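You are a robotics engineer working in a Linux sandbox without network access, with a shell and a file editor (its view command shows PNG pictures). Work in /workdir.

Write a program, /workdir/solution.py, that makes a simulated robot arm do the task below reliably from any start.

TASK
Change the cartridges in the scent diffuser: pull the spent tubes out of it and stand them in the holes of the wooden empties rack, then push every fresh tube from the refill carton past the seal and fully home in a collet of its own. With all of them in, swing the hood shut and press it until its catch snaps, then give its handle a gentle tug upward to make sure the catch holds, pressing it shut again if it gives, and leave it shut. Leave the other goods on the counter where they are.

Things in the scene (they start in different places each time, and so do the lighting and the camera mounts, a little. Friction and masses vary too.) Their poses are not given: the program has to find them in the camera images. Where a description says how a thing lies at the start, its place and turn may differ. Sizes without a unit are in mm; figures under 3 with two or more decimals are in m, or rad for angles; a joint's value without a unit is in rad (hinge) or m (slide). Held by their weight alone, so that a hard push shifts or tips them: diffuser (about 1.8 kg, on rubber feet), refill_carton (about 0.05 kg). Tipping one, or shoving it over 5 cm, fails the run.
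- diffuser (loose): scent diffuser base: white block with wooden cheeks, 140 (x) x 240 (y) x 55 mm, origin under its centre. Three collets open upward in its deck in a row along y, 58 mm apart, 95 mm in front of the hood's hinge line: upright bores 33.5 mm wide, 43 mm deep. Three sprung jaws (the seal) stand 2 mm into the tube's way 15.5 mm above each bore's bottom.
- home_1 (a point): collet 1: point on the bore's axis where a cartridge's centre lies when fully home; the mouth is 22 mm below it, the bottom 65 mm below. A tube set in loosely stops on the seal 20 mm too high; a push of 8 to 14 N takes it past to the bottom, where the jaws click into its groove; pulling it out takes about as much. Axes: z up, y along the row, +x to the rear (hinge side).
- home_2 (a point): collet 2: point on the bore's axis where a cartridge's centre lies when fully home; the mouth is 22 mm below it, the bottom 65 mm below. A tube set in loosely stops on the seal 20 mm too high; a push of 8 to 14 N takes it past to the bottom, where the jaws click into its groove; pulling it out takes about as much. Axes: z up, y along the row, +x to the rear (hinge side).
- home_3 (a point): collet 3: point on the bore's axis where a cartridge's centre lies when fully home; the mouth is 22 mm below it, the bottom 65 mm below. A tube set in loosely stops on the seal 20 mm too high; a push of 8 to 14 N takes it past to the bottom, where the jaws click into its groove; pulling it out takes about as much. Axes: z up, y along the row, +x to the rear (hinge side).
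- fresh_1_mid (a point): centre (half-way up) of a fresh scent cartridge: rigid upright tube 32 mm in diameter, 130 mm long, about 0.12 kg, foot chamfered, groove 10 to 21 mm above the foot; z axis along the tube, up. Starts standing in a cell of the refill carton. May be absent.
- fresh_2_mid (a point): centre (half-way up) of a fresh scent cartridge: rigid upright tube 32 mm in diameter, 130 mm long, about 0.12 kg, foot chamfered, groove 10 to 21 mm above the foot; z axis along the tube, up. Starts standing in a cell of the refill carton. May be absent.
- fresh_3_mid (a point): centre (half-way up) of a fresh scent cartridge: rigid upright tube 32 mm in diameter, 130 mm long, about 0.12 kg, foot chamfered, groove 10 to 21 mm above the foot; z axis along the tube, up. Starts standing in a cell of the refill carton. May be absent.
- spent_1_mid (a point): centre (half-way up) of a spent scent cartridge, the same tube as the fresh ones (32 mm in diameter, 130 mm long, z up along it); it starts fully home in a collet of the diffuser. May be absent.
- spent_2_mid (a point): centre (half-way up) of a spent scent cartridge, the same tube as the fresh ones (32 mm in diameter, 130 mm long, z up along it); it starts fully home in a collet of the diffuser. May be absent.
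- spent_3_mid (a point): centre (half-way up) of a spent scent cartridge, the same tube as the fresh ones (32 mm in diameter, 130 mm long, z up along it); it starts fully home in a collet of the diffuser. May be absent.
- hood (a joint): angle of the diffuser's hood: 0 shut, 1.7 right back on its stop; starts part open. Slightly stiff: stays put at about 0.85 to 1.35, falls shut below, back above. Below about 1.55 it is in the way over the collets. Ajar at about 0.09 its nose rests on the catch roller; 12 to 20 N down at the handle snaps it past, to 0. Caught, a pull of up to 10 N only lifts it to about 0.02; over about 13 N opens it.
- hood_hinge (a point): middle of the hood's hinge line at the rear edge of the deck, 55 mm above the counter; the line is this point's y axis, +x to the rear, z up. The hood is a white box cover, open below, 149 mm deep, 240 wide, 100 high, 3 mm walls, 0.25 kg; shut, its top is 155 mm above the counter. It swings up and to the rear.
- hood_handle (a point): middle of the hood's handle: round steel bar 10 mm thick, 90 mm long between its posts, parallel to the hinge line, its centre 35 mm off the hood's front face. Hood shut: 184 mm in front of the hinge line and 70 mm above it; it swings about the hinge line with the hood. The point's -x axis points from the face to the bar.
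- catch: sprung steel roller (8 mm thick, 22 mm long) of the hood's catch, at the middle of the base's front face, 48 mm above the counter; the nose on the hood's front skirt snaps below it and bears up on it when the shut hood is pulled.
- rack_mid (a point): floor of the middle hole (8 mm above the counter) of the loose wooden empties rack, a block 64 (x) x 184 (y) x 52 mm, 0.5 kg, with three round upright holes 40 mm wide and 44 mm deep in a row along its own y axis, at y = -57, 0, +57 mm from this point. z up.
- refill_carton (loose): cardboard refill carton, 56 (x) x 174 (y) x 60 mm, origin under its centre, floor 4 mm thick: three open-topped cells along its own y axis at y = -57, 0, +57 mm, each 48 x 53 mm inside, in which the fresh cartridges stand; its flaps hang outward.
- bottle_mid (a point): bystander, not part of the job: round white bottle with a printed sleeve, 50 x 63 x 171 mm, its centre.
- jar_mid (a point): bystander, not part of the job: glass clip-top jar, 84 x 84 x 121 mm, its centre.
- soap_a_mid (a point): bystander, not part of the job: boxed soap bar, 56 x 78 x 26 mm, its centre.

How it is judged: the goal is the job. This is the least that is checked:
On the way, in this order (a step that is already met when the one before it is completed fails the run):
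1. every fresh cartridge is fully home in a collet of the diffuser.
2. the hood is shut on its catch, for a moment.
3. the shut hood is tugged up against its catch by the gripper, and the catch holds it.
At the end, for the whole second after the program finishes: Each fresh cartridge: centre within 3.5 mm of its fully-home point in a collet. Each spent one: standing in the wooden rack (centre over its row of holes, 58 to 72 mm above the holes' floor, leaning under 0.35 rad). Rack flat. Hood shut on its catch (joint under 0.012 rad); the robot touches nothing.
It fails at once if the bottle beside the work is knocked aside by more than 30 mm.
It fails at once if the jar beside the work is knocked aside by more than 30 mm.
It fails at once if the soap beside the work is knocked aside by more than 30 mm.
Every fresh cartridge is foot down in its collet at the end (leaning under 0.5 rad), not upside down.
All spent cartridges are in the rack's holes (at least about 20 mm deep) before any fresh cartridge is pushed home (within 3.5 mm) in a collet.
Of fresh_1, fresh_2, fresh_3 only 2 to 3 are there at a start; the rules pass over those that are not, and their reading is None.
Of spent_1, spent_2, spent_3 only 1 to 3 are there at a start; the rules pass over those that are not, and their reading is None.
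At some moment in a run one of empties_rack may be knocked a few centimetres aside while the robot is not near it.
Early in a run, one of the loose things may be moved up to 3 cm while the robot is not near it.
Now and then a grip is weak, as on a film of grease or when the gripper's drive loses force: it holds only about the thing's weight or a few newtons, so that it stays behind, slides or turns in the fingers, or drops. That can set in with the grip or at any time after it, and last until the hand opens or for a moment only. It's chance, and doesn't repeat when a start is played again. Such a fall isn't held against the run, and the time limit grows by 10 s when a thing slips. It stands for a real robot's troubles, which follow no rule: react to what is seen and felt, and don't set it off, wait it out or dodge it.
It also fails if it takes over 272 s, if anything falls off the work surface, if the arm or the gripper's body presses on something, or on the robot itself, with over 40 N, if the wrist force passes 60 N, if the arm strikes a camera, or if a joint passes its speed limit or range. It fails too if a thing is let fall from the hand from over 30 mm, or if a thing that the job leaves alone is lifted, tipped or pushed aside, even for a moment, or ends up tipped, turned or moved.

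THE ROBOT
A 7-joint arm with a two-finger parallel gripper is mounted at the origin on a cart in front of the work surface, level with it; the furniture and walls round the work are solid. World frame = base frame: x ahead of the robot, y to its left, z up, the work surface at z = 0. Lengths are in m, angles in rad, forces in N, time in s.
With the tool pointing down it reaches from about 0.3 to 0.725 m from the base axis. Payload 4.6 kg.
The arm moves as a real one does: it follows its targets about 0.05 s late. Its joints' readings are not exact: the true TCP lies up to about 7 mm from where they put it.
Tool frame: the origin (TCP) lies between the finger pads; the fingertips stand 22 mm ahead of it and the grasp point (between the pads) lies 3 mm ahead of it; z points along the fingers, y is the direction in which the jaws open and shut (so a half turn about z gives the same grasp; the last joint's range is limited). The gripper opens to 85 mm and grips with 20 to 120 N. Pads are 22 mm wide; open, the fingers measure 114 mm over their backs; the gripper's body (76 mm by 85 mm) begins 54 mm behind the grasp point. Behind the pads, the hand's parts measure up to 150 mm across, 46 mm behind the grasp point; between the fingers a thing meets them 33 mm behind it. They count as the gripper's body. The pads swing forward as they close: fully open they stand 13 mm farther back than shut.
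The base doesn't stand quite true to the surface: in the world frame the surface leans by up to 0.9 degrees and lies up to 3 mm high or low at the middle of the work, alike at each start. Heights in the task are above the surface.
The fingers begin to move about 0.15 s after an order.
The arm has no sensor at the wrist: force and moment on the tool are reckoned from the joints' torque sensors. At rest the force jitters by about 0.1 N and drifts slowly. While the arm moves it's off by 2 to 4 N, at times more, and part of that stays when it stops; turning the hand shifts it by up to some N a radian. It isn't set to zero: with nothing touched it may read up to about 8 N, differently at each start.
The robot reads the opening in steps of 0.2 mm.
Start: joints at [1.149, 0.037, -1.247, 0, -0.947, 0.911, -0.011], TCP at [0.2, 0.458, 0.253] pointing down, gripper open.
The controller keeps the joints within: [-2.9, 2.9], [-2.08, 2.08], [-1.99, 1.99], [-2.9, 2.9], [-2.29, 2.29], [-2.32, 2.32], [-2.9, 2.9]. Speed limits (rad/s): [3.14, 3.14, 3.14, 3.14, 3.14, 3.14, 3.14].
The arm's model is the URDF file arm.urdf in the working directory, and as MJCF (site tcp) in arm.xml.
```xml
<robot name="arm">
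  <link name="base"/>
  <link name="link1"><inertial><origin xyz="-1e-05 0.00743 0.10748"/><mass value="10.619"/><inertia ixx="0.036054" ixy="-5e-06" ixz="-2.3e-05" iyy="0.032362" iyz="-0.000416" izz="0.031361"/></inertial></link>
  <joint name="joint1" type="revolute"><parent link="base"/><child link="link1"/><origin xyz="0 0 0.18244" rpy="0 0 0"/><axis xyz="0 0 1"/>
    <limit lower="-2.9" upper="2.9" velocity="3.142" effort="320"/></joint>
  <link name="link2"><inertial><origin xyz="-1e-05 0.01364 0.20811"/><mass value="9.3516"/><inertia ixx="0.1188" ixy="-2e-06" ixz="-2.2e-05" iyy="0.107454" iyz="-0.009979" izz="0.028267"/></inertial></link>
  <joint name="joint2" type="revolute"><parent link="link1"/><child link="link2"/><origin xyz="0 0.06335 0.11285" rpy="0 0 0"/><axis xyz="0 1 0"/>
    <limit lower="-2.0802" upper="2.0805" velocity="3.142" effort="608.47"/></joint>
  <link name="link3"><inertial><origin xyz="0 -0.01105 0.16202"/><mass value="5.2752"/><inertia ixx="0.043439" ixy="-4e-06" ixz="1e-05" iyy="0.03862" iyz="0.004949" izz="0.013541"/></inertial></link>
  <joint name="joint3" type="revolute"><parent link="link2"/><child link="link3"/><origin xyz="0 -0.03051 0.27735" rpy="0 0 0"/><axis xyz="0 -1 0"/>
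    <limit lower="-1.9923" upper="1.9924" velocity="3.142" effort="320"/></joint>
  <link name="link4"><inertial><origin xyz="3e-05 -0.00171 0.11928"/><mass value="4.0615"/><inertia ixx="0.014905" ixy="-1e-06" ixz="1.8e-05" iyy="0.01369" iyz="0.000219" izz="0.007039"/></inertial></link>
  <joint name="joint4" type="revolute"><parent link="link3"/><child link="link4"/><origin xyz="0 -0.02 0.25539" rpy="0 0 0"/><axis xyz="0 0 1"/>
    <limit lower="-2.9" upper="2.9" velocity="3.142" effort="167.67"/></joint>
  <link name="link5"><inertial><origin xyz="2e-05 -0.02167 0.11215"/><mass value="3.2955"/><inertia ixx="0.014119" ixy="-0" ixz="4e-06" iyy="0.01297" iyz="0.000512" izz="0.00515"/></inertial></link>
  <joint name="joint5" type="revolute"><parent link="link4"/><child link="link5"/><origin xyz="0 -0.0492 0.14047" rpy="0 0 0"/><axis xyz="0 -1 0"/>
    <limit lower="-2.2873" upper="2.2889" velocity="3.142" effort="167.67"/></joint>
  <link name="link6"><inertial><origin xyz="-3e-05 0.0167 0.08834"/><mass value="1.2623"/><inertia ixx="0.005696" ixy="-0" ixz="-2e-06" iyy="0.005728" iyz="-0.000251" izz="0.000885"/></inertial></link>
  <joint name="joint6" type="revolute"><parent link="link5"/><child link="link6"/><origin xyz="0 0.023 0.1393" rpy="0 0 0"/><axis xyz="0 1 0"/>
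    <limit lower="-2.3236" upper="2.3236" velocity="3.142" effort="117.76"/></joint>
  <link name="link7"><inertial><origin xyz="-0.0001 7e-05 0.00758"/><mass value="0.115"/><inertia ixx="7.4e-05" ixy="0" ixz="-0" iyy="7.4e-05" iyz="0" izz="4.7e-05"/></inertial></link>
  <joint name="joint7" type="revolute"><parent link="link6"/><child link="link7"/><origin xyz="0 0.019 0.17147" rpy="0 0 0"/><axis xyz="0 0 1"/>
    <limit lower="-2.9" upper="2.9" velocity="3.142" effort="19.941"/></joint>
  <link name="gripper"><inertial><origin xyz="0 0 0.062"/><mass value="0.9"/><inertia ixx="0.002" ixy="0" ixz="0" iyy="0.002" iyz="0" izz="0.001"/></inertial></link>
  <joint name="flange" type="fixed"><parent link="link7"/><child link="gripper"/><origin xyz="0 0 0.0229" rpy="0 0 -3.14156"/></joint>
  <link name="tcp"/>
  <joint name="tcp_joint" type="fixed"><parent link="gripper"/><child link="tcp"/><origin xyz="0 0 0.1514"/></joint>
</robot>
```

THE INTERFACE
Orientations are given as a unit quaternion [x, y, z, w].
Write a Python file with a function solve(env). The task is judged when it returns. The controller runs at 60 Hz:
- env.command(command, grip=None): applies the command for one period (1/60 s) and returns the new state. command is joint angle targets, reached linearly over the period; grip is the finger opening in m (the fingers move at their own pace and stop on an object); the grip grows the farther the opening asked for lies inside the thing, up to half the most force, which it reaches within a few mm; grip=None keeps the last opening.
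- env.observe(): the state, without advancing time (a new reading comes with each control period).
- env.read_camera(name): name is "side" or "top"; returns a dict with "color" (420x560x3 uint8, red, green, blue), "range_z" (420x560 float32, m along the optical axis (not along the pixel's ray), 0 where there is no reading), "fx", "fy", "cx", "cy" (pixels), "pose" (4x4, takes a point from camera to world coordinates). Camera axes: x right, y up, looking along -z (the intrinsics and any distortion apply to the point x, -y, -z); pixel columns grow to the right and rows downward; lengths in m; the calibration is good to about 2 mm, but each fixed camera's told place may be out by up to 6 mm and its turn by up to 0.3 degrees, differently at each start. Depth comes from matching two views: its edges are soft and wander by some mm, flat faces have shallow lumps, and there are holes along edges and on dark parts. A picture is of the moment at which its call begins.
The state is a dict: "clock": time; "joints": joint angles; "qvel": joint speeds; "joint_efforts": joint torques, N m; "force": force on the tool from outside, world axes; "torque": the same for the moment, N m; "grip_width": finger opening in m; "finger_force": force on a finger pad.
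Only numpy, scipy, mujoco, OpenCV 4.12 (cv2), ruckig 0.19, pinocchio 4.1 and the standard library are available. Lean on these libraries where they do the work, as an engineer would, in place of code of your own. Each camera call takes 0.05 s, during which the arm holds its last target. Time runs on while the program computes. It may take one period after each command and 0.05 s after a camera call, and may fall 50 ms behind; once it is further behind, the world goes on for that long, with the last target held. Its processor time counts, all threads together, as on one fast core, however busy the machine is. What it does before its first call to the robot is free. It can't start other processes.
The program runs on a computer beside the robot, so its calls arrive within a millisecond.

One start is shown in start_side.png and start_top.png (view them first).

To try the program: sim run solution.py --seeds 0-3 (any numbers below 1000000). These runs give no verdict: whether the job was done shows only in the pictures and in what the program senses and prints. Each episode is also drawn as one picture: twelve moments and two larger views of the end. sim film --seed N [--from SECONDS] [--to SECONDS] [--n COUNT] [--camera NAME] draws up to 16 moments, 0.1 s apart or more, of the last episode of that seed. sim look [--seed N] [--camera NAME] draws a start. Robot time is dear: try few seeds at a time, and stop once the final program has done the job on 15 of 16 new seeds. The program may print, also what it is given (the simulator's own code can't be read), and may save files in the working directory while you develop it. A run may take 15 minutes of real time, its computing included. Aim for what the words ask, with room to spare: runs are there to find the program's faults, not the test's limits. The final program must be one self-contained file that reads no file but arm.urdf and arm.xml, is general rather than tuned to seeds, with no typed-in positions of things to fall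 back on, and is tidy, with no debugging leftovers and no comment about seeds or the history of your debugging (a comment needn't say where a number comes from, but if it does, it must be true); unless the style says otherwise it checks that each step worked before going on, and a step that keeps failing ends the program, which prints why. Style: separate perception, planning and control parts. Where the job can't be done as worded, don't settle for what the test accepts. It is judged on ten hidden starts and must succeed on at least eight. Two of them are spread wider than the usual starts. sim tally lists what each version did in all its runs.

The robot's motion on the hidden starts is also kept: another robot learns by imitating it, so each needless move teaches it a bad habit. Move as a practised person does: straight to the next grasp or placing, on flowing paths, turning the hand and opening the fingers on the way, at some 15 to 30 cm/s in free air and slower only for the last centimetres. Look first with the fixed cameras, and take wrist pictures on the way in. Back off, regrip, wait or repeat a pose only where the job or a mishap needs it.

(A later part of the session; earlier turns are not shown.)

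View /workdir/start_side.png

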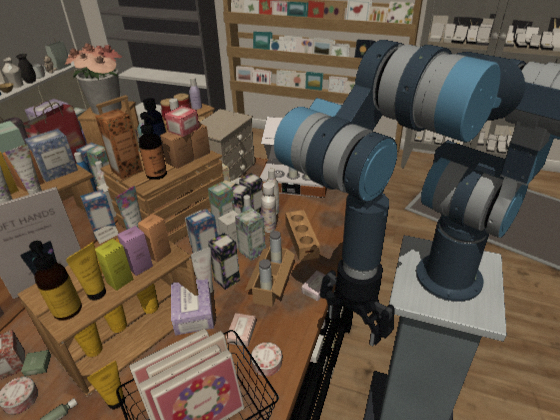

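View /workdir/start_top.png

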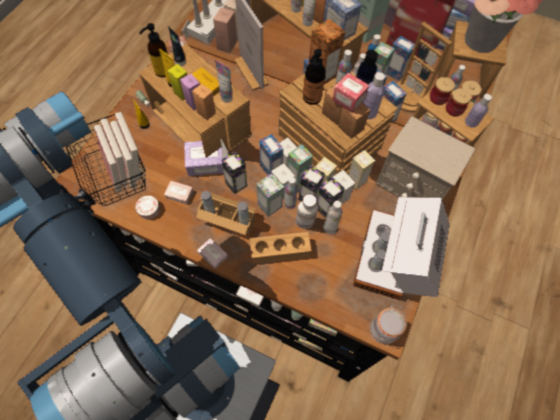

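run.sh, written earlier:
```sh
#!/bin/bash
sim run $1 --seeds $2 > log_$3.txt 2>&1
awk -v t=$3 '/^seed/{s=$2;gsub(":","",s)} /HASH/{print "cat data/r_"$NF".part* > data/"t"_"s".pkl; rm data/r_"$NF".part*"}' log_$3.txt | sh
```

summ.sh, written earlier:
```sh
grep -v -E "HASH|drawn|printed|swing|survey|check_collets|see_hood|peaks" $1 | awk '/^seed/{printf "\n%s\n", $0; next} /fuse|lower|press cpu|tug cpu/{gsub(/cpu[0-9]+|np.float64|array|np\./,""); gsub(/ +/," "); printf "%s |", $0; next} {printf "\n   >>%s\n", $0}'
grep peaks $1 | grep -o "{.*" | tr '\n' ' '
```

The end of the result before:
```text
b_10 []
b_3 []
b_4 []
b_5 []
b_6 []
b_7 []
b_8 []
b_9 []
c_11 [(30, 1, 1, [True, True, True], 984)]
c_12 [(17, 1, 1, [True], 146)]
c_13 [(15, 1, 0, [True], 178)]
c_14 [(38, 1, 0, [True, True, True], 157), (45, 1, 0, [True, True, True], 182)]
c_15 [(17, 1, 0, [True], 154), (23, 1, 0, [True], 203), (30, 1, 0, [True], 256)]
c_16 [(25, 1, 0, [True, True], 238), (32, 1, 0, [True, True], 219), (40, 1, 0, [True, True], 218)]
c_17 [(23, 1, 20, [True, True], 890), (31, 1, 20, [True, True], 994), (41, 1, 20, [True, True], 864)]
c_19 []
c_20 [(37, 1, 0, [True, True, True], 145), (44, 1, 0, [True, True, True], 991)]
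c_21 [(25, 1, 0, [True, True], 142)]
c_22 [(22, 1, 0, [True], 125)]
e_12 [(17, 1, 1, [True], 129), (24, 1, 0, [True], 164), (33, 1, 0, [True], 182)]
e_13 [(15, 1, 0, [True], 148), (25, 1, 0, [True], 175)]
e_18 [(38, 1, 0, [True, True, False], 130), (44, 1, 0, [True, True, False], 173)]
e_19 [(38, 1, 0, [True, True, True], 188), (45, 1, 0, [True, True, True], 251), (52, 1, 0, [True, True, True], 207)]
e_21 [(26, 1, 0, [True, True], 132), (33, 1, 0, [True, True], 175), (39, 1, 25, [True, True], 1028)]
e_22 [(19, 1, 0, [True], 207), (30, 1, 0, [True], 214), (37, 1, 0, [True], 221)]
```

```bash
cd /workdir && cat > p2.py <<'E'
import ed
from ed import rep,cut,save
cut('''        # The rack may be knocked aside until''','''        left = self.insert(entry, depth, self.RACK_SPEEDS''','''        # The rack may be knocked aside until the hand is near it. So it is looked at from just over the hole,
        # and before that from over its tubes if the way down leads between them.
        low = depth + 0.014
        if hole == 1:
            self.carry(lambda: over_hole(TUBE_LENGTH + 0.015), 0.01 * UP, sealed=True)
            if self.rack_moved(came_from):
                hole, pose = self.choose_hole(came_from)
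            self.approach(over_hole(low), lambda: self.travel(over_hole(low), 0.02 * UP, knock=0.0))
        else:
            self.approach(over_hole(low), lambda: self.carry(lambda: over_hole(low), 0.03 * UP, sealed=True))
        if self.rack_moved(came_from):
            hole, pose = self.choose_hole(came_from)
        if np.linalg.norm((over_hole(low) - hand.here())[:4] * Path.METRIC[:4]) > 0.012:
            self.way_out = 0.02 * UP
            self.approach(over_hole(low), lambda: self.travel(over_hole(low), 0.02 * UP, knock=0.0))
        entry = over_hole(depth + self.ENTRY)
        self.approach(entry, lambda: hand.follow(Path([hand.here(), entry], slow_end=[(0.015, 0.07)], end_speed=0.035)))
''')
save()
E
python p2.py && ./run.sh dev.py 18,25-31 f; sh summ.sh log_f.txt; python slips.py f
```

```text

seed 18: ran (56.55 s, 0.63 s of it while the program computed)
 fuse diffuser [-0.3 2.7 -0.4] True | 12.82 lower -4.4 | fuse diffuser [-0.2 1.3 -0.6] True | 21.76 lower -4.0 |
   >>    the rack has been moved
 fuse diffuser [-0.3 0.4 -0.7] True | 31.62 lower -5.2 | 38.52 lower 2.0 | fuse diffuser [-1.1 1.2 -2. ] True | 45.46 lower 2.4 | fuse diffuser [ 1.2 0.9 -2.4] True | 51.62 press (True, (-0.01), ([-0.3, -0.6, 4.2])) | 52.71 tug (True_, (-0.005), ([-1.3, -1. , 4.2])) |
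   >>    done: 3 taken out, 2 put in, hood shut and tested

seed 25: ran (70.18 s, 0.66 s of it while the program computed)

   >>    the rack has been moved
 fuse diffuser [-0.3 2.1 -0.2] True | 13.22 lower -2.0 | fuse diffuser [ 0.1 0.5 -0.5] True | 20.97 lower -1.2 | fuse diffuser [-0.1 0.6 -0.6] True | 29.60 lower -0.7 | 36.93 lower -0.1 | fuse diffuser [-0.2 1.7 0.1] True |
   >>    the grip is weak: taking a new one
 43.10 lower None |
   >>    the grip is weak: taking a new one
 44.02 lower None | 48.75 lower 0.8 | fuse diffuser [ 0.6 1.5 -0.8] True | 58.58 lower 0.1 | fuse diffuser [-0. 0.4 -0.1] True | 65.22 press (True, (-0.018), ([-1.1, -1.3, 5.6])) | 66.33 tug (True_, (-0.013), ([-1.5, -1.4, 5.7])) |
   >>    done: 3 taken out, 3 put in, hood shut and tested

seed 26: ran (49.11 s, 0.57 s of it while the program computed)
 fuse diffuser [ 0.2 0.9 -0.5] True | 13.66 lower -1.2 |
   >>    the rack has been moved
 fuse diffuser [ 0.1 0.8 -0.6] True |
   >>    the grip is weak: taking a new one
 19.64 lower 3.7 | 24.21 lower 0.7 | 30.46 lower 0.3 | fuse diffuser [ 0.5 1. -0.3] True | 37.48 lower 0.3 | fuse diffuser [ 0.4 0.6 -0.3] True | 44.12 press (True, (-0.02), ([ 0.2, -2. , 4.3])) | 45.27 tug (True_, (-0.015), ([-0.4, -2. , 4.4])) |
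   >>    done: 2 taken out, 2 put in, hood shut and tested

seed 27: ran (57.97 s, 0.55 s of it while the program computed)

   >>    the rack has been moved
 fuse diffuser [-0.2 0.9 -0.4] True | 12.37 lower -0.4 | fuse diffuser [ 0.2 0.3 -0.3] True | 19.00 lower 0.3 | 25.80 lower -0.3 | fuse diffuser [0.5 0.4 0.3] True |
   >>    the grip is weak: taking a new one
 31.50 lower None | 37.35 lower -0.8 | fuse diffuser [0.2 0.3 0.8] True | 46.20 lower -0.4 | fuse diffuser [0.2 0.1 0.4] True | 52.80 press (True, (-0.018), ([-0.2, -0.4, 5.3])) | 53.92 tug (True_, (-0.013), ([-1. , -0.3, 5.4])) |
   >>    done: 2 taken out, 3 put in, hood shut and tested

seed 28: ran (47.34 s, 0.57 s of it while the program computed)
 fuse diffuser [-0.4 2.6 -0.4] True | 12.18 lower -0.7 | fuse diffuser [ 0.2 0.8 -0.5] True | 18.84 lower -0.0 | 26.54 lower 0.3 | fuse diffuser [ 0.1 2. -0.3] True | 35.48 lower -0.0 | fuse diffuser [0.3 1.1 0. ] True | 42.27 press (True, (-0.018), ([ 0.4, -0.5, 5.4])) | 43.42 tug (True_, (-0.011), ([ 0.2, -0.4, 5.4])) |
   >>    done: 2 taken out, 2 put in, hood shut and tested

seed 29: ran (49.39 s, 0.49 s of it while the program computed)
 fuse diffuser [-0.4 1.6 -0.4] True | 12.23 lower -0.4 | 20.25 lower 1.9 | fuse diffuser [-0.1 1.4 -1.9] True | 29.00 lower 0.5 | fuse diffuser [-0.2 1.8 -0.5] True | 37.97 lower -0.2 | fuse diffuser [0.2 0.6 0.2] True | 44.55 press (True, (-0.018), ([-0.8, -1. , 5.8])) | 45.68 tug (True_, (-0.012), ([-1.3, -0.8, 5.9])) |
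   >>    done: 1 taken out, 3 put in, hood shut and tested

seed 30: ran (47.28 s, 0.72 s of it while the program computed)
 fuse diffuser [-0.1 2.2 -0.5] True |
   >>    the rack has been moved
 12.60 lower -1.0 | fuse diffuser [-0.1 0.7 -0.4] True | 19.32 lower -0.9 | 26.77 lower 0.9 | fuse diffuser [ 0.2 1.8 -0.9] True | 35.55 lower 0.4 | fuse diffuser [ 0.6 1.8 -0.4] True | 42.37 press (True, (-0.019), ([-0.1, -1.5, 4.7])) | 43.52 tug (True_, (-0.013), ([-0.6, -1.5, 4.9])) |
   >>    done: 2 taken out, 2 put in, hood shut and tested

seed 31: ran (44.95 s, 0.57 s of it while the program computed)
 fuse diffuser [ 0.3 0.2 -0.4] True | 12.68 lower -2.4 | fuse diffuser [ 0.4 -0.4 -0.6] True | 21.02 lower -1.0 | 27.09 lower -0.3 | fuse diffuser [-0. 0.7 0.3] True | 33.36 lower -0.3 | fuse diffuser [ 1.1 -0.2 0.3] True | 39.99 press (True, (-0.018), ([ 0. , -1. , 3.6])) | 41.12 tug (True_, (-0.014), ([-0.7, -0.7, 3.8])) |
   >>    done: 2 taken out, 2 put in, hood shut and tested

   >>8 run
{'wrist_N': 23.64, 'joint_speed': 0.57} {'wrist_N': 20.01, 'joint_speed': 0.25} {'wrist_N': 22.33, 'joint_speed': 0.26} {'wrist_N': 20.76, 'joint_speed': 0.25} {'wrist_N': 21.32, 'joint_speed': 0.27} {'wrist_N': 23.12, 'joint_speed': 0.25} {'wrist_N': 22.85, 'joint_speed': 0.4} {'wrist_N': 20.73, 'joint_speed': 0.45} f_25 0.022 weak 43.05 to release 43.12 min 16.9 med 22.7
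f_25 0.022 weak 44.0 to release 44.22 min 2.2 med 2.6
f_26 0.022 weak 19.62 19.69 min 10.4
f_27 0.022 weak 31.5 to release 33.4 min 36.4 med 36.4
```

```bash
cd /workdir && python w.py f_25 0 36 pics/b.png && python lastpic.py f_18 f_25 f_26 f_27 f_28 f_29 f_30 f_31
```

View /workdir/pics/b.png

View /workdir/pics/a.png

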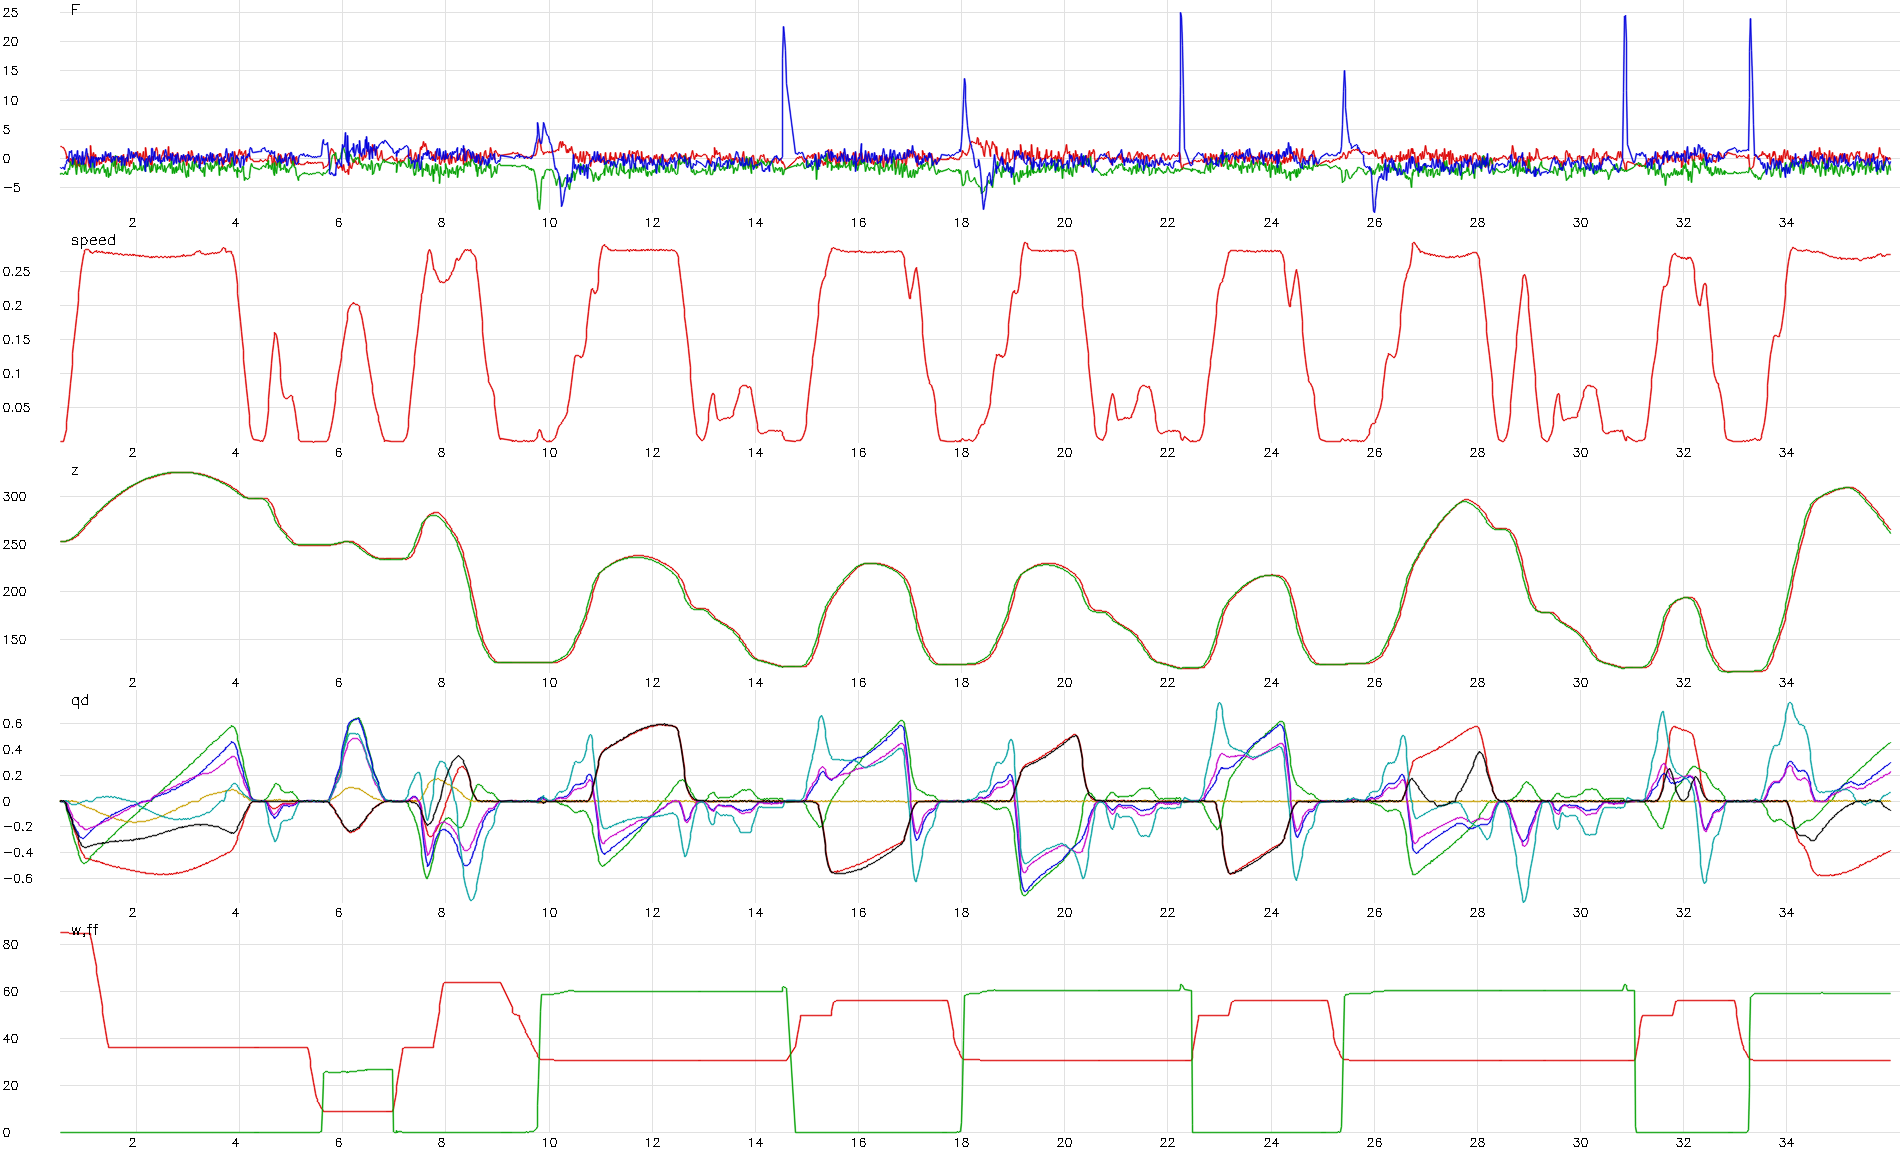

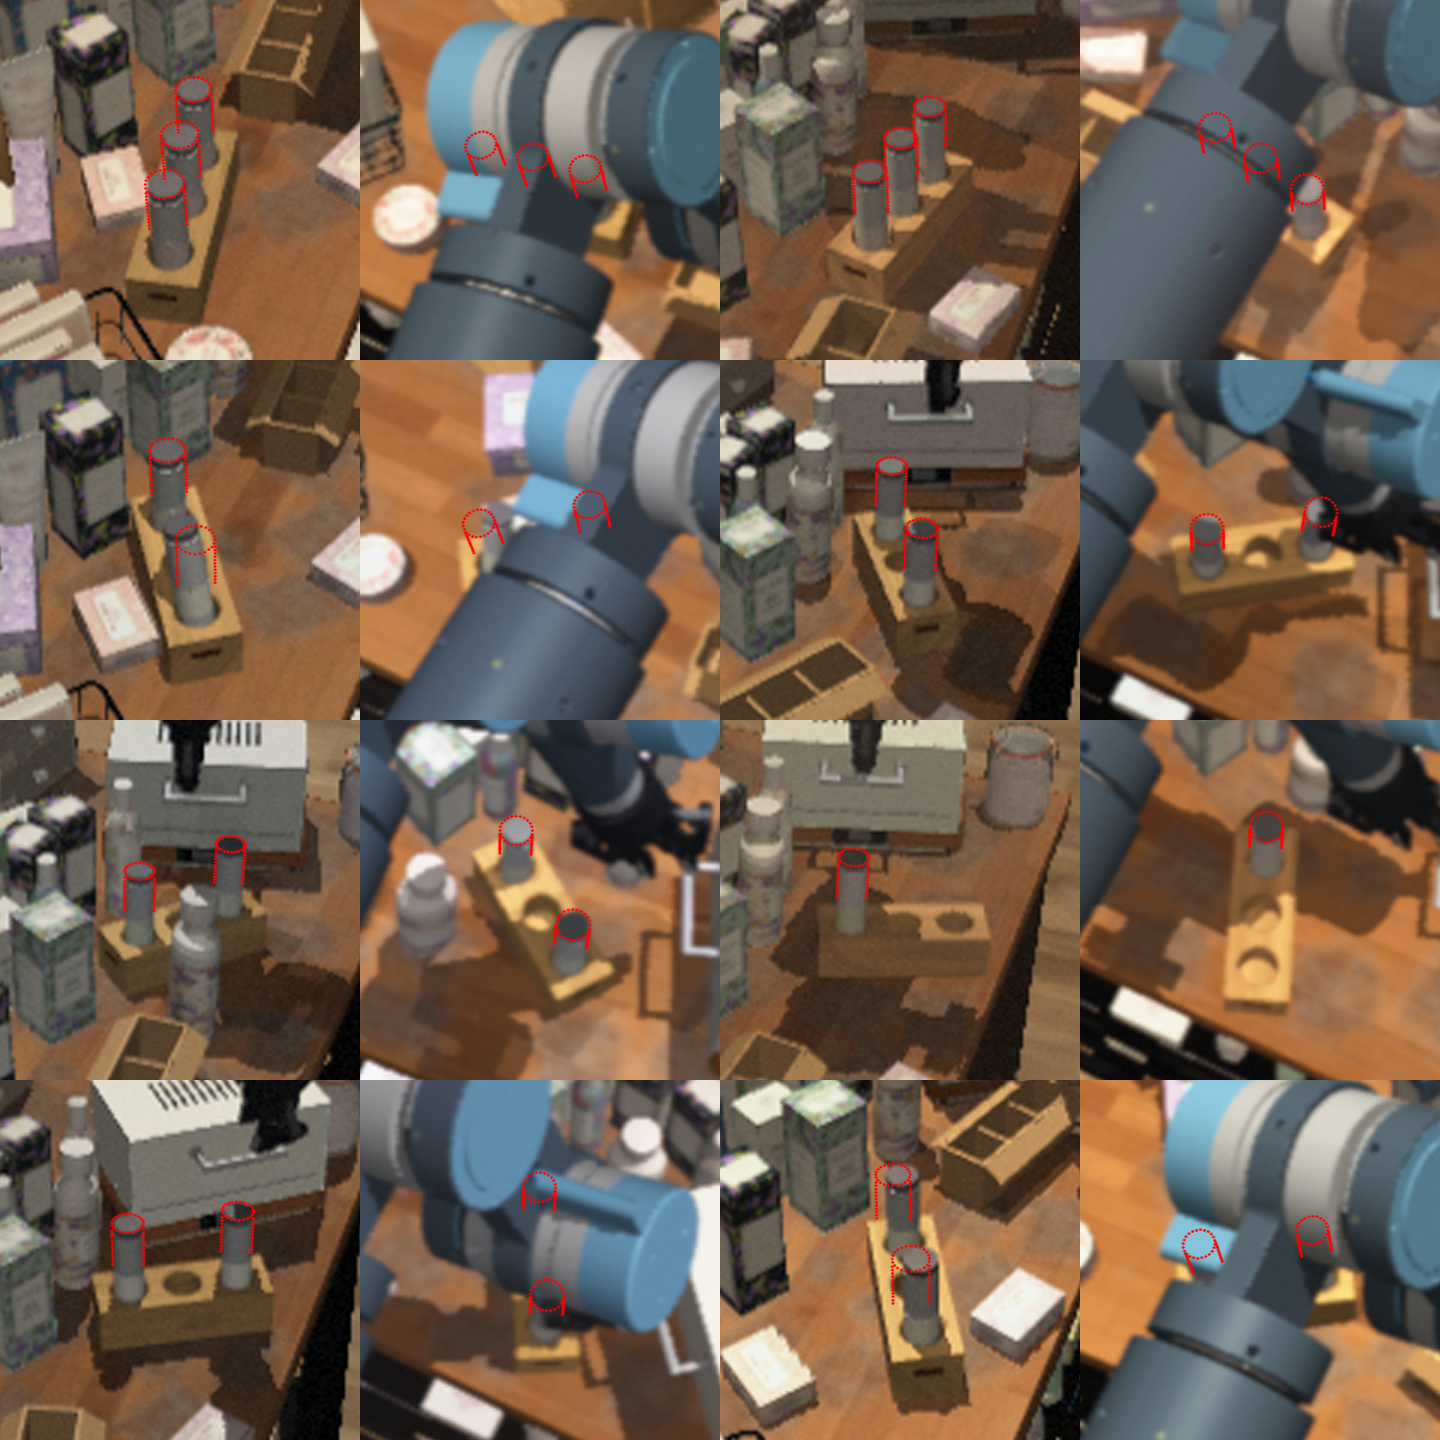

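```bash
cd /workdir && cat > p3.py <<'E'
import ed
from ed import rep,cut,save
rep("hand.follow(Path([hand.here(), entry], slow_end=[(0.015, 0.07)], end_speed=0.035))","hand.follow(Path([hand.here(), entry], slow_end=[(0.02, 0.045)], end_speed=0.035))")
rep('''        see.see_hand(pictures[:1])
        see.see_carton(pictures)
        hand.finish_opening()
        self.way_out = 0.055 * UP

    def push_home''','''        see.see_hand(pictures[:1])
        if see.fresh:
            see.see_carton(pictures)
        else:
            see.see_rack(pictures)
        hand.finish_opening()
        self.way_out = 0.055 * UP

    def push_home''')
save()
E
python p3.py; awk 'length>120{print FILENAME":"NR": "length": "$0}' solution.py; python - <<'E'
import ast,re
s=open('/workdir/solution.py').read();t=ast.parse(s)
names=set()
for n in ast.walk(t):
    if isinstance(n,(ast.FunctionDef,ast.ClassDef)): names.add(n.name)
    if isinstance(n,ast.Name) and isinstance(n.ctx,ast.Store): names.add(n.id)
    if isinstance(n,ast.Attribute) and isinstance(n.ctx,ast.Store): names.add(n.attr)
print([n for n in names if len(re.findall(r'\b'+n+r'\b',s))<2])
for f in ast.walk(t):
    if isinstance(f,ast.FunctionDef):
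        loads={n.id for n in ast.walk(f) if isinstance(n,ast.Name) and isinstance(n.ctx,ast.Load)}
        st={n.id for n in ast.walk(f) if isinstance(n,ast.Name) and isinstance(n.ctx,ast.Store)}|{a.arg for a in f.args.args}
        u=st-loads-{'_','self','cls'}
        if u: print(f.name,u)
E
python w.py f_28 39.5 47 pics/b.png
```

View /workdir/pics/b.png

```text
solution.py:177: 122: DECK_OUTLINE = np.vstack([lines((0.0, -0.12, DECK_Z), (-0.07, -0.12, DECK_Z), (-0.07, 0.12, DECK_Z), (0.0, 0.12, DECK_Z))]
solution.py:485: 125:     return evenly((outside < -0.002) & (outside > -0.03) & (x < 0)) - evenly((outside > 0.006) & (outside < 0.024) & (x < 0))
solution.py:533: 125:                 + [self.fresh_foot(cell) for cell in self.fresh] + ([] if self.stray_floor is None else [self.stray_foot()]))
solution.py:644: 122:         self.belief.reset("carton", self._search([top], lambda p, _: to_counter(p, CARTON_OUTLINE), pose, 0.012, 0.16)[1])
solution.py:649: 127:             return np.vstack([to_counter(self.belief["rack"], RACK_OUTLINE), to_counter(self.belief["diffuser"], DECK_OUTLINE)]
solution.py:650: 122:                              + [standing_tube_outline(self.fresh_foot(cell), side.eye, cap=False) for cell in self.fresh])
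solution.py:667: 128:         known += [tube_corners(self.fresh_foot(cell)) for cell in self.fresh] + [tube_corners(self.collet(i)) for i in range(3)]
solution.py:691: 122:         return picture.align(lambda: standing_tube_outline(self.fresh_foot(cell), picture.eye, cap=picture.name == "top"),
solution.py:762: 121:         scores = np.mean([p.score(outlines) for p in pictures], 0) + 0.5 * self._hood_face_scores(pictures, pose, angles)
solution.py:815: 123:         count, labels, stats, _ = cv2.connectedComponentsWithStats(cv2.morphologyEx(new, cv2.MORPH_CLOSE, np.ones((5, 5))))
solution.py:1087: 127:                     grips.append((200 * max(0.008 - gap, 0) - lean + 3 * from_head + 0.1 * abs(pose[3] - start[3]), gap, pose))
solution.py:1218: 124:             if np.linalg.norm(self.force() - np.median(self.forces, 0)) > (35 if way < max(in_hole, 0.02 * firmly) else 13):
solution.py:1232: 127:         self.follow(Path([start, shifted(start, -distance * tool_axes(start)[:, 2])], slow_start=[(0.015, 0.08)]), firmly=True)
solution.py:1457: 121:             self.hand.follow(Path([self.hand.here(), shifted(pose, 0.035 * back), pose], 0.006, slow_end=[(0.02, 0.07)]))
solution.py:1507: 124:         grips = {name: self.plan.tube_grip(seat, self.hand.pose[3], opening, facing_camera) for name, seat in seats.items()}
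solution.py:1531: 124:         collet, pose = self.choose({i: see.collet(i) for i in see.loaded}, opening, self.belief["rack"], facing_camera=True)
solution.py:1687: 128:         collet, pose = self.choose(free, self.TUBE_OPENING, 2 * self.belief["diffuser"][:2] - hand.pose[:2], facing_camera=True)
solution.py:1693: 126:         left = self.insert(entry(), depth, self.COLLET_SPEEDS, self.HOME_PUSH, overrun=0.006, snug=depth - 0.001, pitch=0.006)
['__getitem__']
```

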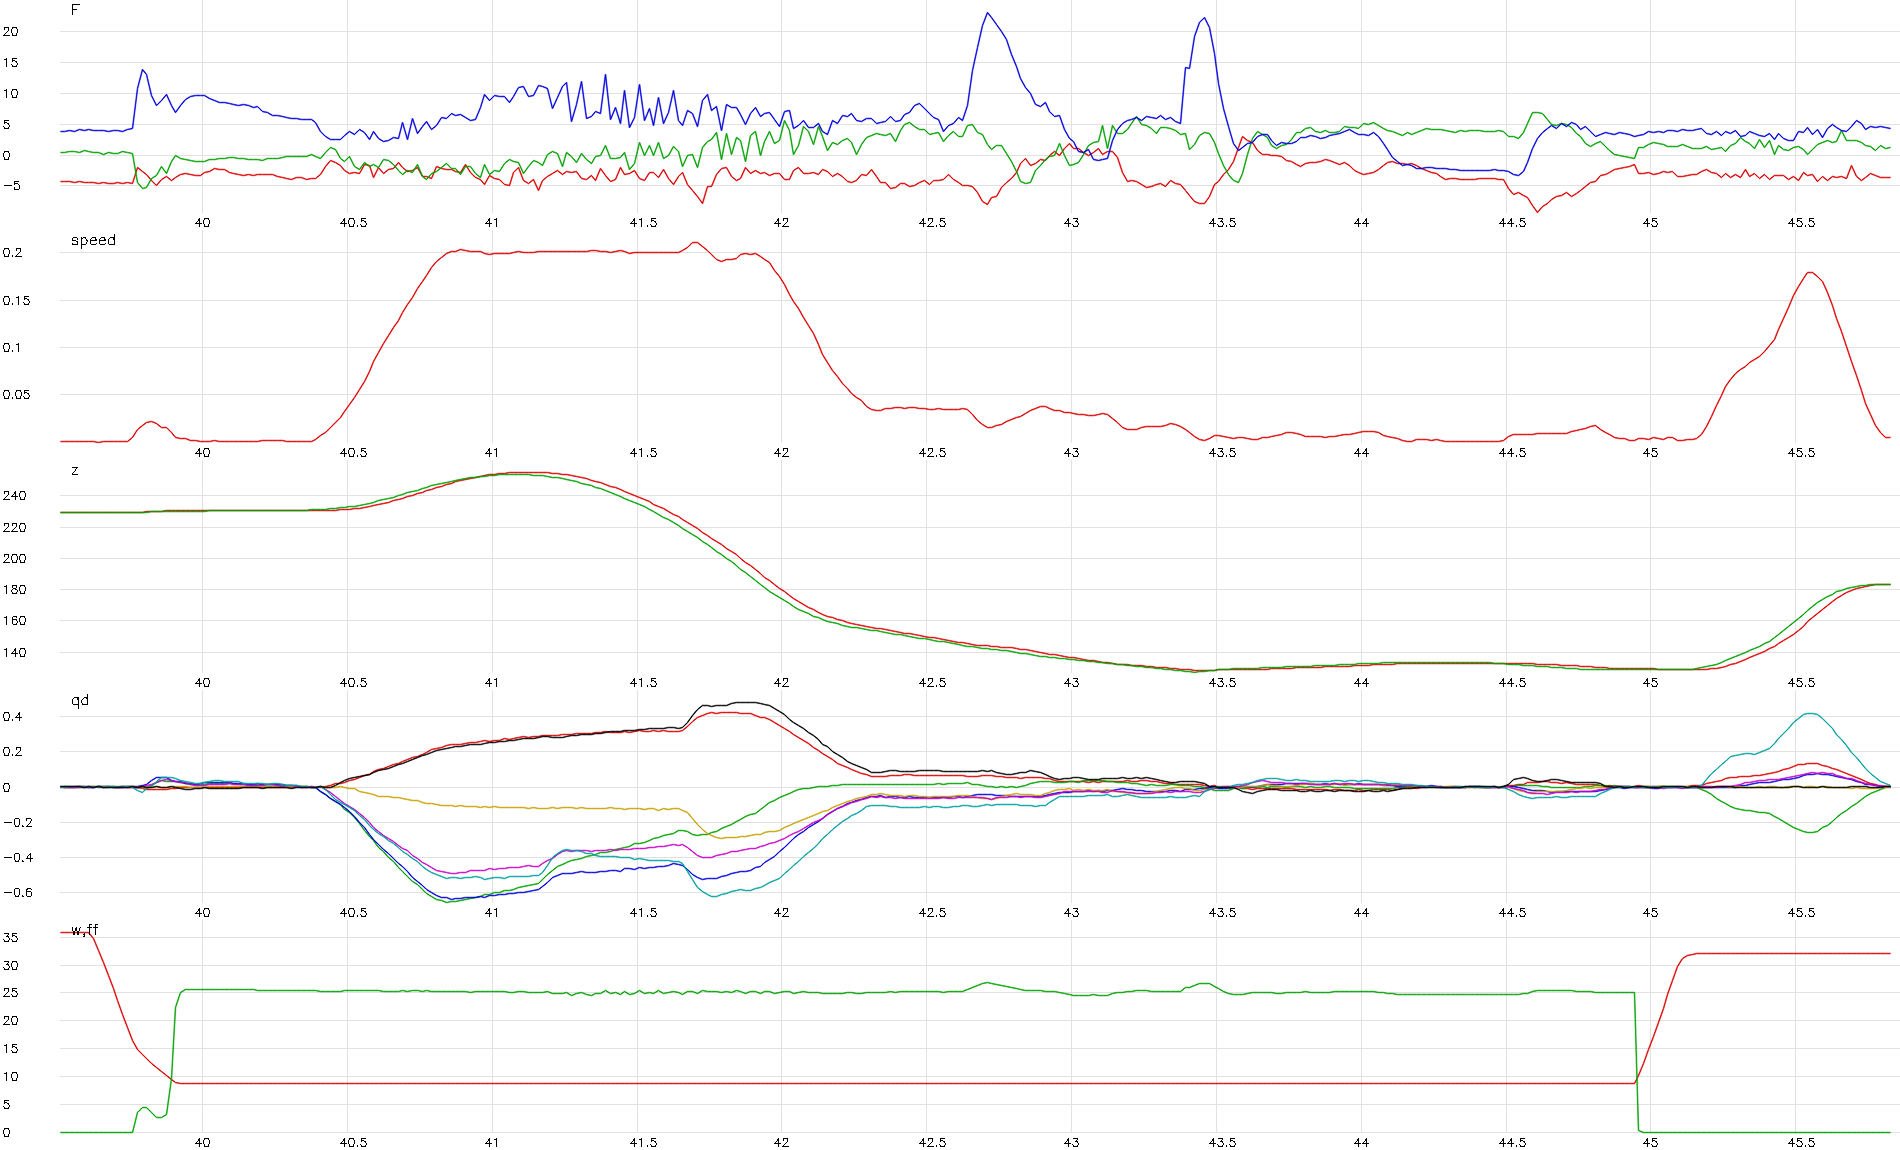

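```bash
cd /workdir && cat > p4.py <<'E'
import ed
from ed import rep,cut,save
rep('''DECK_OUTLINE = np.vstack([lines((0.0, -0.12, DECK_Z), (-0.07, -0.12, DECK_Z), (-0.07, 0.12, DECK_Z), (0.0, 0.12, DECK_Z))]
''','''DECK_OUTLINE = np.vstack([lines(*[(*xy, DECK_Z) for xy in ((0, -0.12), (-0.07, -0.12), (-0.07, 0.12), (0, 0.12))])]
''')
rep('''HOOD_OUTLINE = np.vstack(
    [lines(*[(-HOOD_DEPTH, y, z) for y, z in ((-0.12, -HOOD_SKIRT), (0.12, -HOOD_SKIRT), (0.12, HOOD_HEIGHT),
                                             (-0.12, HOOD_HEIGHT), (-0.12, -HOOD_SKIRT))])])''','''HOOD_OUTLINE = lines(*[(-HOOD_DEPTH, y, z) for y, z in ((-0.12, -HOOD_SKIRT), (0.12, -HOOD_SKIRT), (0.12, HOOD_HEIGHT),
                                                        (-0.12, HOOD_HEIGHT), (-0.12, -HOOD_SKIRT))])''')
rep('''    return evenly((outside < -0.002) & (outside > -0.03) & (x < 0)) - evenly((outside > 0.006) & (outside < 0.024) & (x < 0))''','''    return (evenly((outside < -0.002) & (outside > -0.03) & (x < 0))
            - evenly((outside > 0.006) & (outside < 0.024) & (x < 0)))''')
rep('''                + [self.fresh_foot(cell) for cell in self.fresh] + ([] if''','''                + [self.fresh_foot(cell) for cell in self.fresh]
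                + ([] if''')
rep('''        self.belief.reset("carton", self._search([top], lambda p, _: to_counter(p, CARTON_OUTLINE), pose, 0.012, 0.16)[1])''','''        _, pose = self._search([top], lambda p, _: to_counter(p, CARTON_OUTLINE), pose, 0.012, 0.16)
        self.belief.reset("carton", pose)''')
rep('''            return np.vstack([to_counter(self.belief["rack"], RACK_OUTLINE), to_counter(self.belief["diffuser"], DECK_OUTLINE)]
                             + [standing_tube_outline(self.fresh_foot(cell), side.eye, cap=False) for cell in self.fresh])''','''            tubes = [standing_tube_outline(self.fresh_foot(cell), side.eye, cap=False) for cell in self.fresh]
            return np.vstack([to_counter(self.belief["rack"], RACK_OUTLINE),
                              to_counter(self.belief["diffuser"], DECK_OUTLINE), *tubes])''')
rep('''for cell in self.fresh] + [tube_corners(self.collet(i)) for i in range(3)]''','''for cell in self.fresh]
        known += [tube_corners(self.collet(i)) for i in range(3)]''')
rep('''        return picture.align(lambda: standing_tube_outline(self.fresh_foot(cell), picture.eye, cap=picture.name == "top"),
''','''        cap = picture.name == "top"
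        return picture.align(lambda: standing_tube_outline(self.fresh_foot(cell), picture.eye, cap),
''')
rep('''        scores = np.mean([p.score(outlines) for p in pictures], 0) + 0.5 * self._hood_face_scores(pictures, pose, angles)''','''        scores = np.mean([p.score(outlines) for p in pictures], 0)
        scores = scores + 0.5 * self._hood_face_scores(pictures, pose, angles)''')
rep('''        count, labels, stats, _ = cv2.connectedComponentsWithStats(cv2.morphologyEx(new, cv2.MORPH_CLOSE, np.ones((5, 5))))''','''        new = cv2.morphologyEx(new, cv2.MORPH_CLOSE, np.ones((5, 5)))
        count, labels, stats, _ = cv2.connectedComponentsWithStats(new)''')
rep('''                    grips.append((200 * max(0.008 - gap, 0) - lean + 3 * from_head + 0.1 * abs(pose[3] - start[3]), gap, pose))''','''                    cost = 200 * max(0.008 - gap, 0) - lean + 3 * from_head + 0.1 * abs(pose[3] - start[3])
                    grips.append((cost, gap, pose))''')
rep('''            if np.linalg.norm(self.force() - np.median(self.forces, 0)) > (35 if way < max(in_hole, 0.02 * firmly) else 13):''','''            allowed = 35 if way < max(in_hole, 0.02 * firmly) else 13
            if np.linalg.norm(self.force() - np.median(self.forces, 0)) > allowed:''')
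rep('''        self.follow(Path([start, shifted(start, -distance * tool_axes(start)[:, 2])], slow_start=[(0.015, 0.08)]), firmly=True)''','''        end = shifted(start, -distance * tool_axes(start)[:, 2])
        self.follow(Path([start, end], slow_start=[(0.015, 0.08)]), firmly=True)''')
rep('''            self.hand.follow(Path([self.hand.here(), shifted(pose, 0.035 * back), pose], 0.006, slow_end=[(0.02, 0.07)]))''','''            corners = [self.hand.here(), shifted(pose, 0.035 * back), pose]
            self.hand.follow(Path(corners, 0.006, slow_end=[(0.02, 0.07)]))''')
rep('''        grips = {name: self.plan.tube_grip(seat, self.hand.pose[3], opening, facing_camera) for name, seat in seats.items()}''','''        heading = self.hand.pose[3]
        grips = {name: self.plan.tube_grip(seat, heading, opening, facing_camera) for name, seat in seats.items()}''')
rep('''        collet, pose = self.choose({i: see.collet(i) for i in see.loaded}, opening, self.belief["rack"], facing_camera=True)''','''        seats = {i: see.collet(i) for i in see.loaded}
        collet, pose = self.choose(seats, opening, self.belief["rack"], facing_camera=True)''')
rep('''        collet, pose = self.choose(free, self.TUBE_OPENING, 2 * self.belief["diffuser"][:2] - hand.pose[:2], facing_camera=True)''','''        far_side = 2 * self.belief["diffuser"][:2] - hand.pose[:2]
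        collet, pose = self.choose(free, self.TUBE_OPENING, far_side, facing_camera=True)''')
rep('''self.HOME_PUSH, overrun=0.006, snug=depth - 0.001, pitch=0.006)''','''self.HOME_PUSH,
                           overrun=0.006, snug=depth - 0.001, pitch=0.006)''')
rep('''        self.way, self.end_speed = timing(way, limit, end_speed), end_speed
        self.poses = self._at(self.way''','''        self.way, self.end_speed = timing(way, limit, end_speed), end_speed
        self.poses = self._resample(self.way''')
ed.s=ed.s.replace('self._at(','self._resample(').replace('def _at(','def _resample(')
rep('''        self.approach(entry, lambda: hand.follow(Path([hand.here(), entry], slow_end=[(0.02, 0.045)], end_speed=0.035)))''','''        down = Path([hand.here(), entry], slow_end=[(0.02, 0.045)], end_speed=0.035)
        self.approach(entry, lambda: hand.follow(down))''')
save()
E
python p4.py; awk 'length>120{print FILENAME":"NR": "length": "$0}' solution.py
cat > knock.py <<'E'
import sys; sys.path.insert(0,'/workdir')
import numpy as np, solution as S, dev
def solve(env):
    st={'n':0,'blind':False}
    f=S.Job.rack_moved; g=S.Perception.see_rack; tr=S.Job.to_rack
    def rm(self,c):
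        r=f(self,c)
        if self.hand.pose[2]>0.22: return r
        st['n']+=1
        if st['n']==1 or (st['n']>=3 and not self.see.loaded and not st.get('done')):
            b=self.belief; p=b['rack']; d=S.rot_z(p[2])[:2,0]
            h=self.plan.heights()
            hand=self.hand.pose[:2]
            best=min((0.062,-0.062),key=lambda s:max(h[S.Plan.cells(hand+d*s*k+np.array(o))] for k in (1,1.25) for o in((0,0),(.02,0),(-.02,0),(0,.02),(0,-.02)))+0.01*(np.linalg.norm(hand+d*s)<0.42))
            b.x[b.index['rack'][:2]]+=d*best
            print('HARNESS shift',st['n'],best)
            if st['n']>1: st['blind']=st['done']=True
            return False
        return r
    def sr(self,p): return True if st['blind'] else g(self,p)
    def t(self,a):
        try: return tr(self,a)
        finally: st['blind']=False
    S.Job.rack_moved=rm;S.Perception.see_rack=sr;S.Job.to_rack=t
    dev.solve(env)
E
./run.sh knock.py 27,31 g; sh summ.sh log_g.txt
```

```text

seed 27: ran (73.18 s, 1.27 s of it while the program computed)

   >>    the rack has been moved
 fuse diffuser [-0.2 0.8 -0.4] True |
   >>    HARNESS shift 1 0.062
 13.21 lower -8.2 |
   >>    the rack has been moved

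   >>    standing a spent cartridge in the rack: the tube has come down beside its hole
 17.76 lower -0.6 | fuse diffuser [ 0.4 0.2 -0.2] True |
   >>    HARNESS shift 3 0.062
 25.26 lower -7.5 |
   >>    the rack has been moved

   >>    gripping a fresh cartridge: a spent cartridge is not in the rack
 37.62 lower -0.3 | 44.23 lower -0.2 | fuse diffuser [0.4 0.9 0.2] True | 52.77 lower -0.8 | fuse diffuser [0.3 0.3 0.8] True | 61.56 lower -0.0 | fuse diffuser [0.2 0.3 0. ] True | 68.30 press (True, (-0.018), ([-0.1, -1.3, 4.8])) | 69.42 tug (True_, (-0.011), ([-0.9, -1.2, 4.9])) |
   >>    done: 2 taken out, 3 put in, hood shut and tested

seed 31: ran (68.95 s, 1.03 s of it while the program computed)
 fuse diffuser [ 0.2 0. -0.3] True |
   >>    HARNESS shift 1 0.062
 13.45 lower -10.5 |
   >>    the rack has been moved

   >>    standing a spent cartridge in the rack: the tube has come down beside its hole
 18.12 lower -2.3 | fuse diffuser [ 0.3 -0.1 -0.7] True |
   >>    HARNESS shift 3 0.062
 27.48 lower -9.7 |
   >>    the rack has been moved

   >>    gripping a fresh cartridge: a spent cartridge is not in the rack

   >>    the grip is weak: taking a new one
 39.64 lower None |
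   >>    the rack has been moved
 43.34 lower 3.6 |
   >>    the grip is weak: taking a new one
 48.64 lower None | 51.21 lower 1.2 | fuse diffuser [ 0. -0.1 -1.2] True | 57.38 lower 0.0 | fuse diffuser [ 1.5 -0.1 -0. ] True | 63.92 press (True, (-0.017), ([-0.5, -1.1, 4.9])) | 65.04 tug (True_, (-0.012), ([-0.7, -1. , 5. ])) |
   >>    done: 2 taken out, 2 put in, hood shut and tested

   >>2 run
{'wrist_N': 22.17, 'joint_speed': 0.25} {'wrist_N': 21.05, 'joint_speed': 0.39}
```

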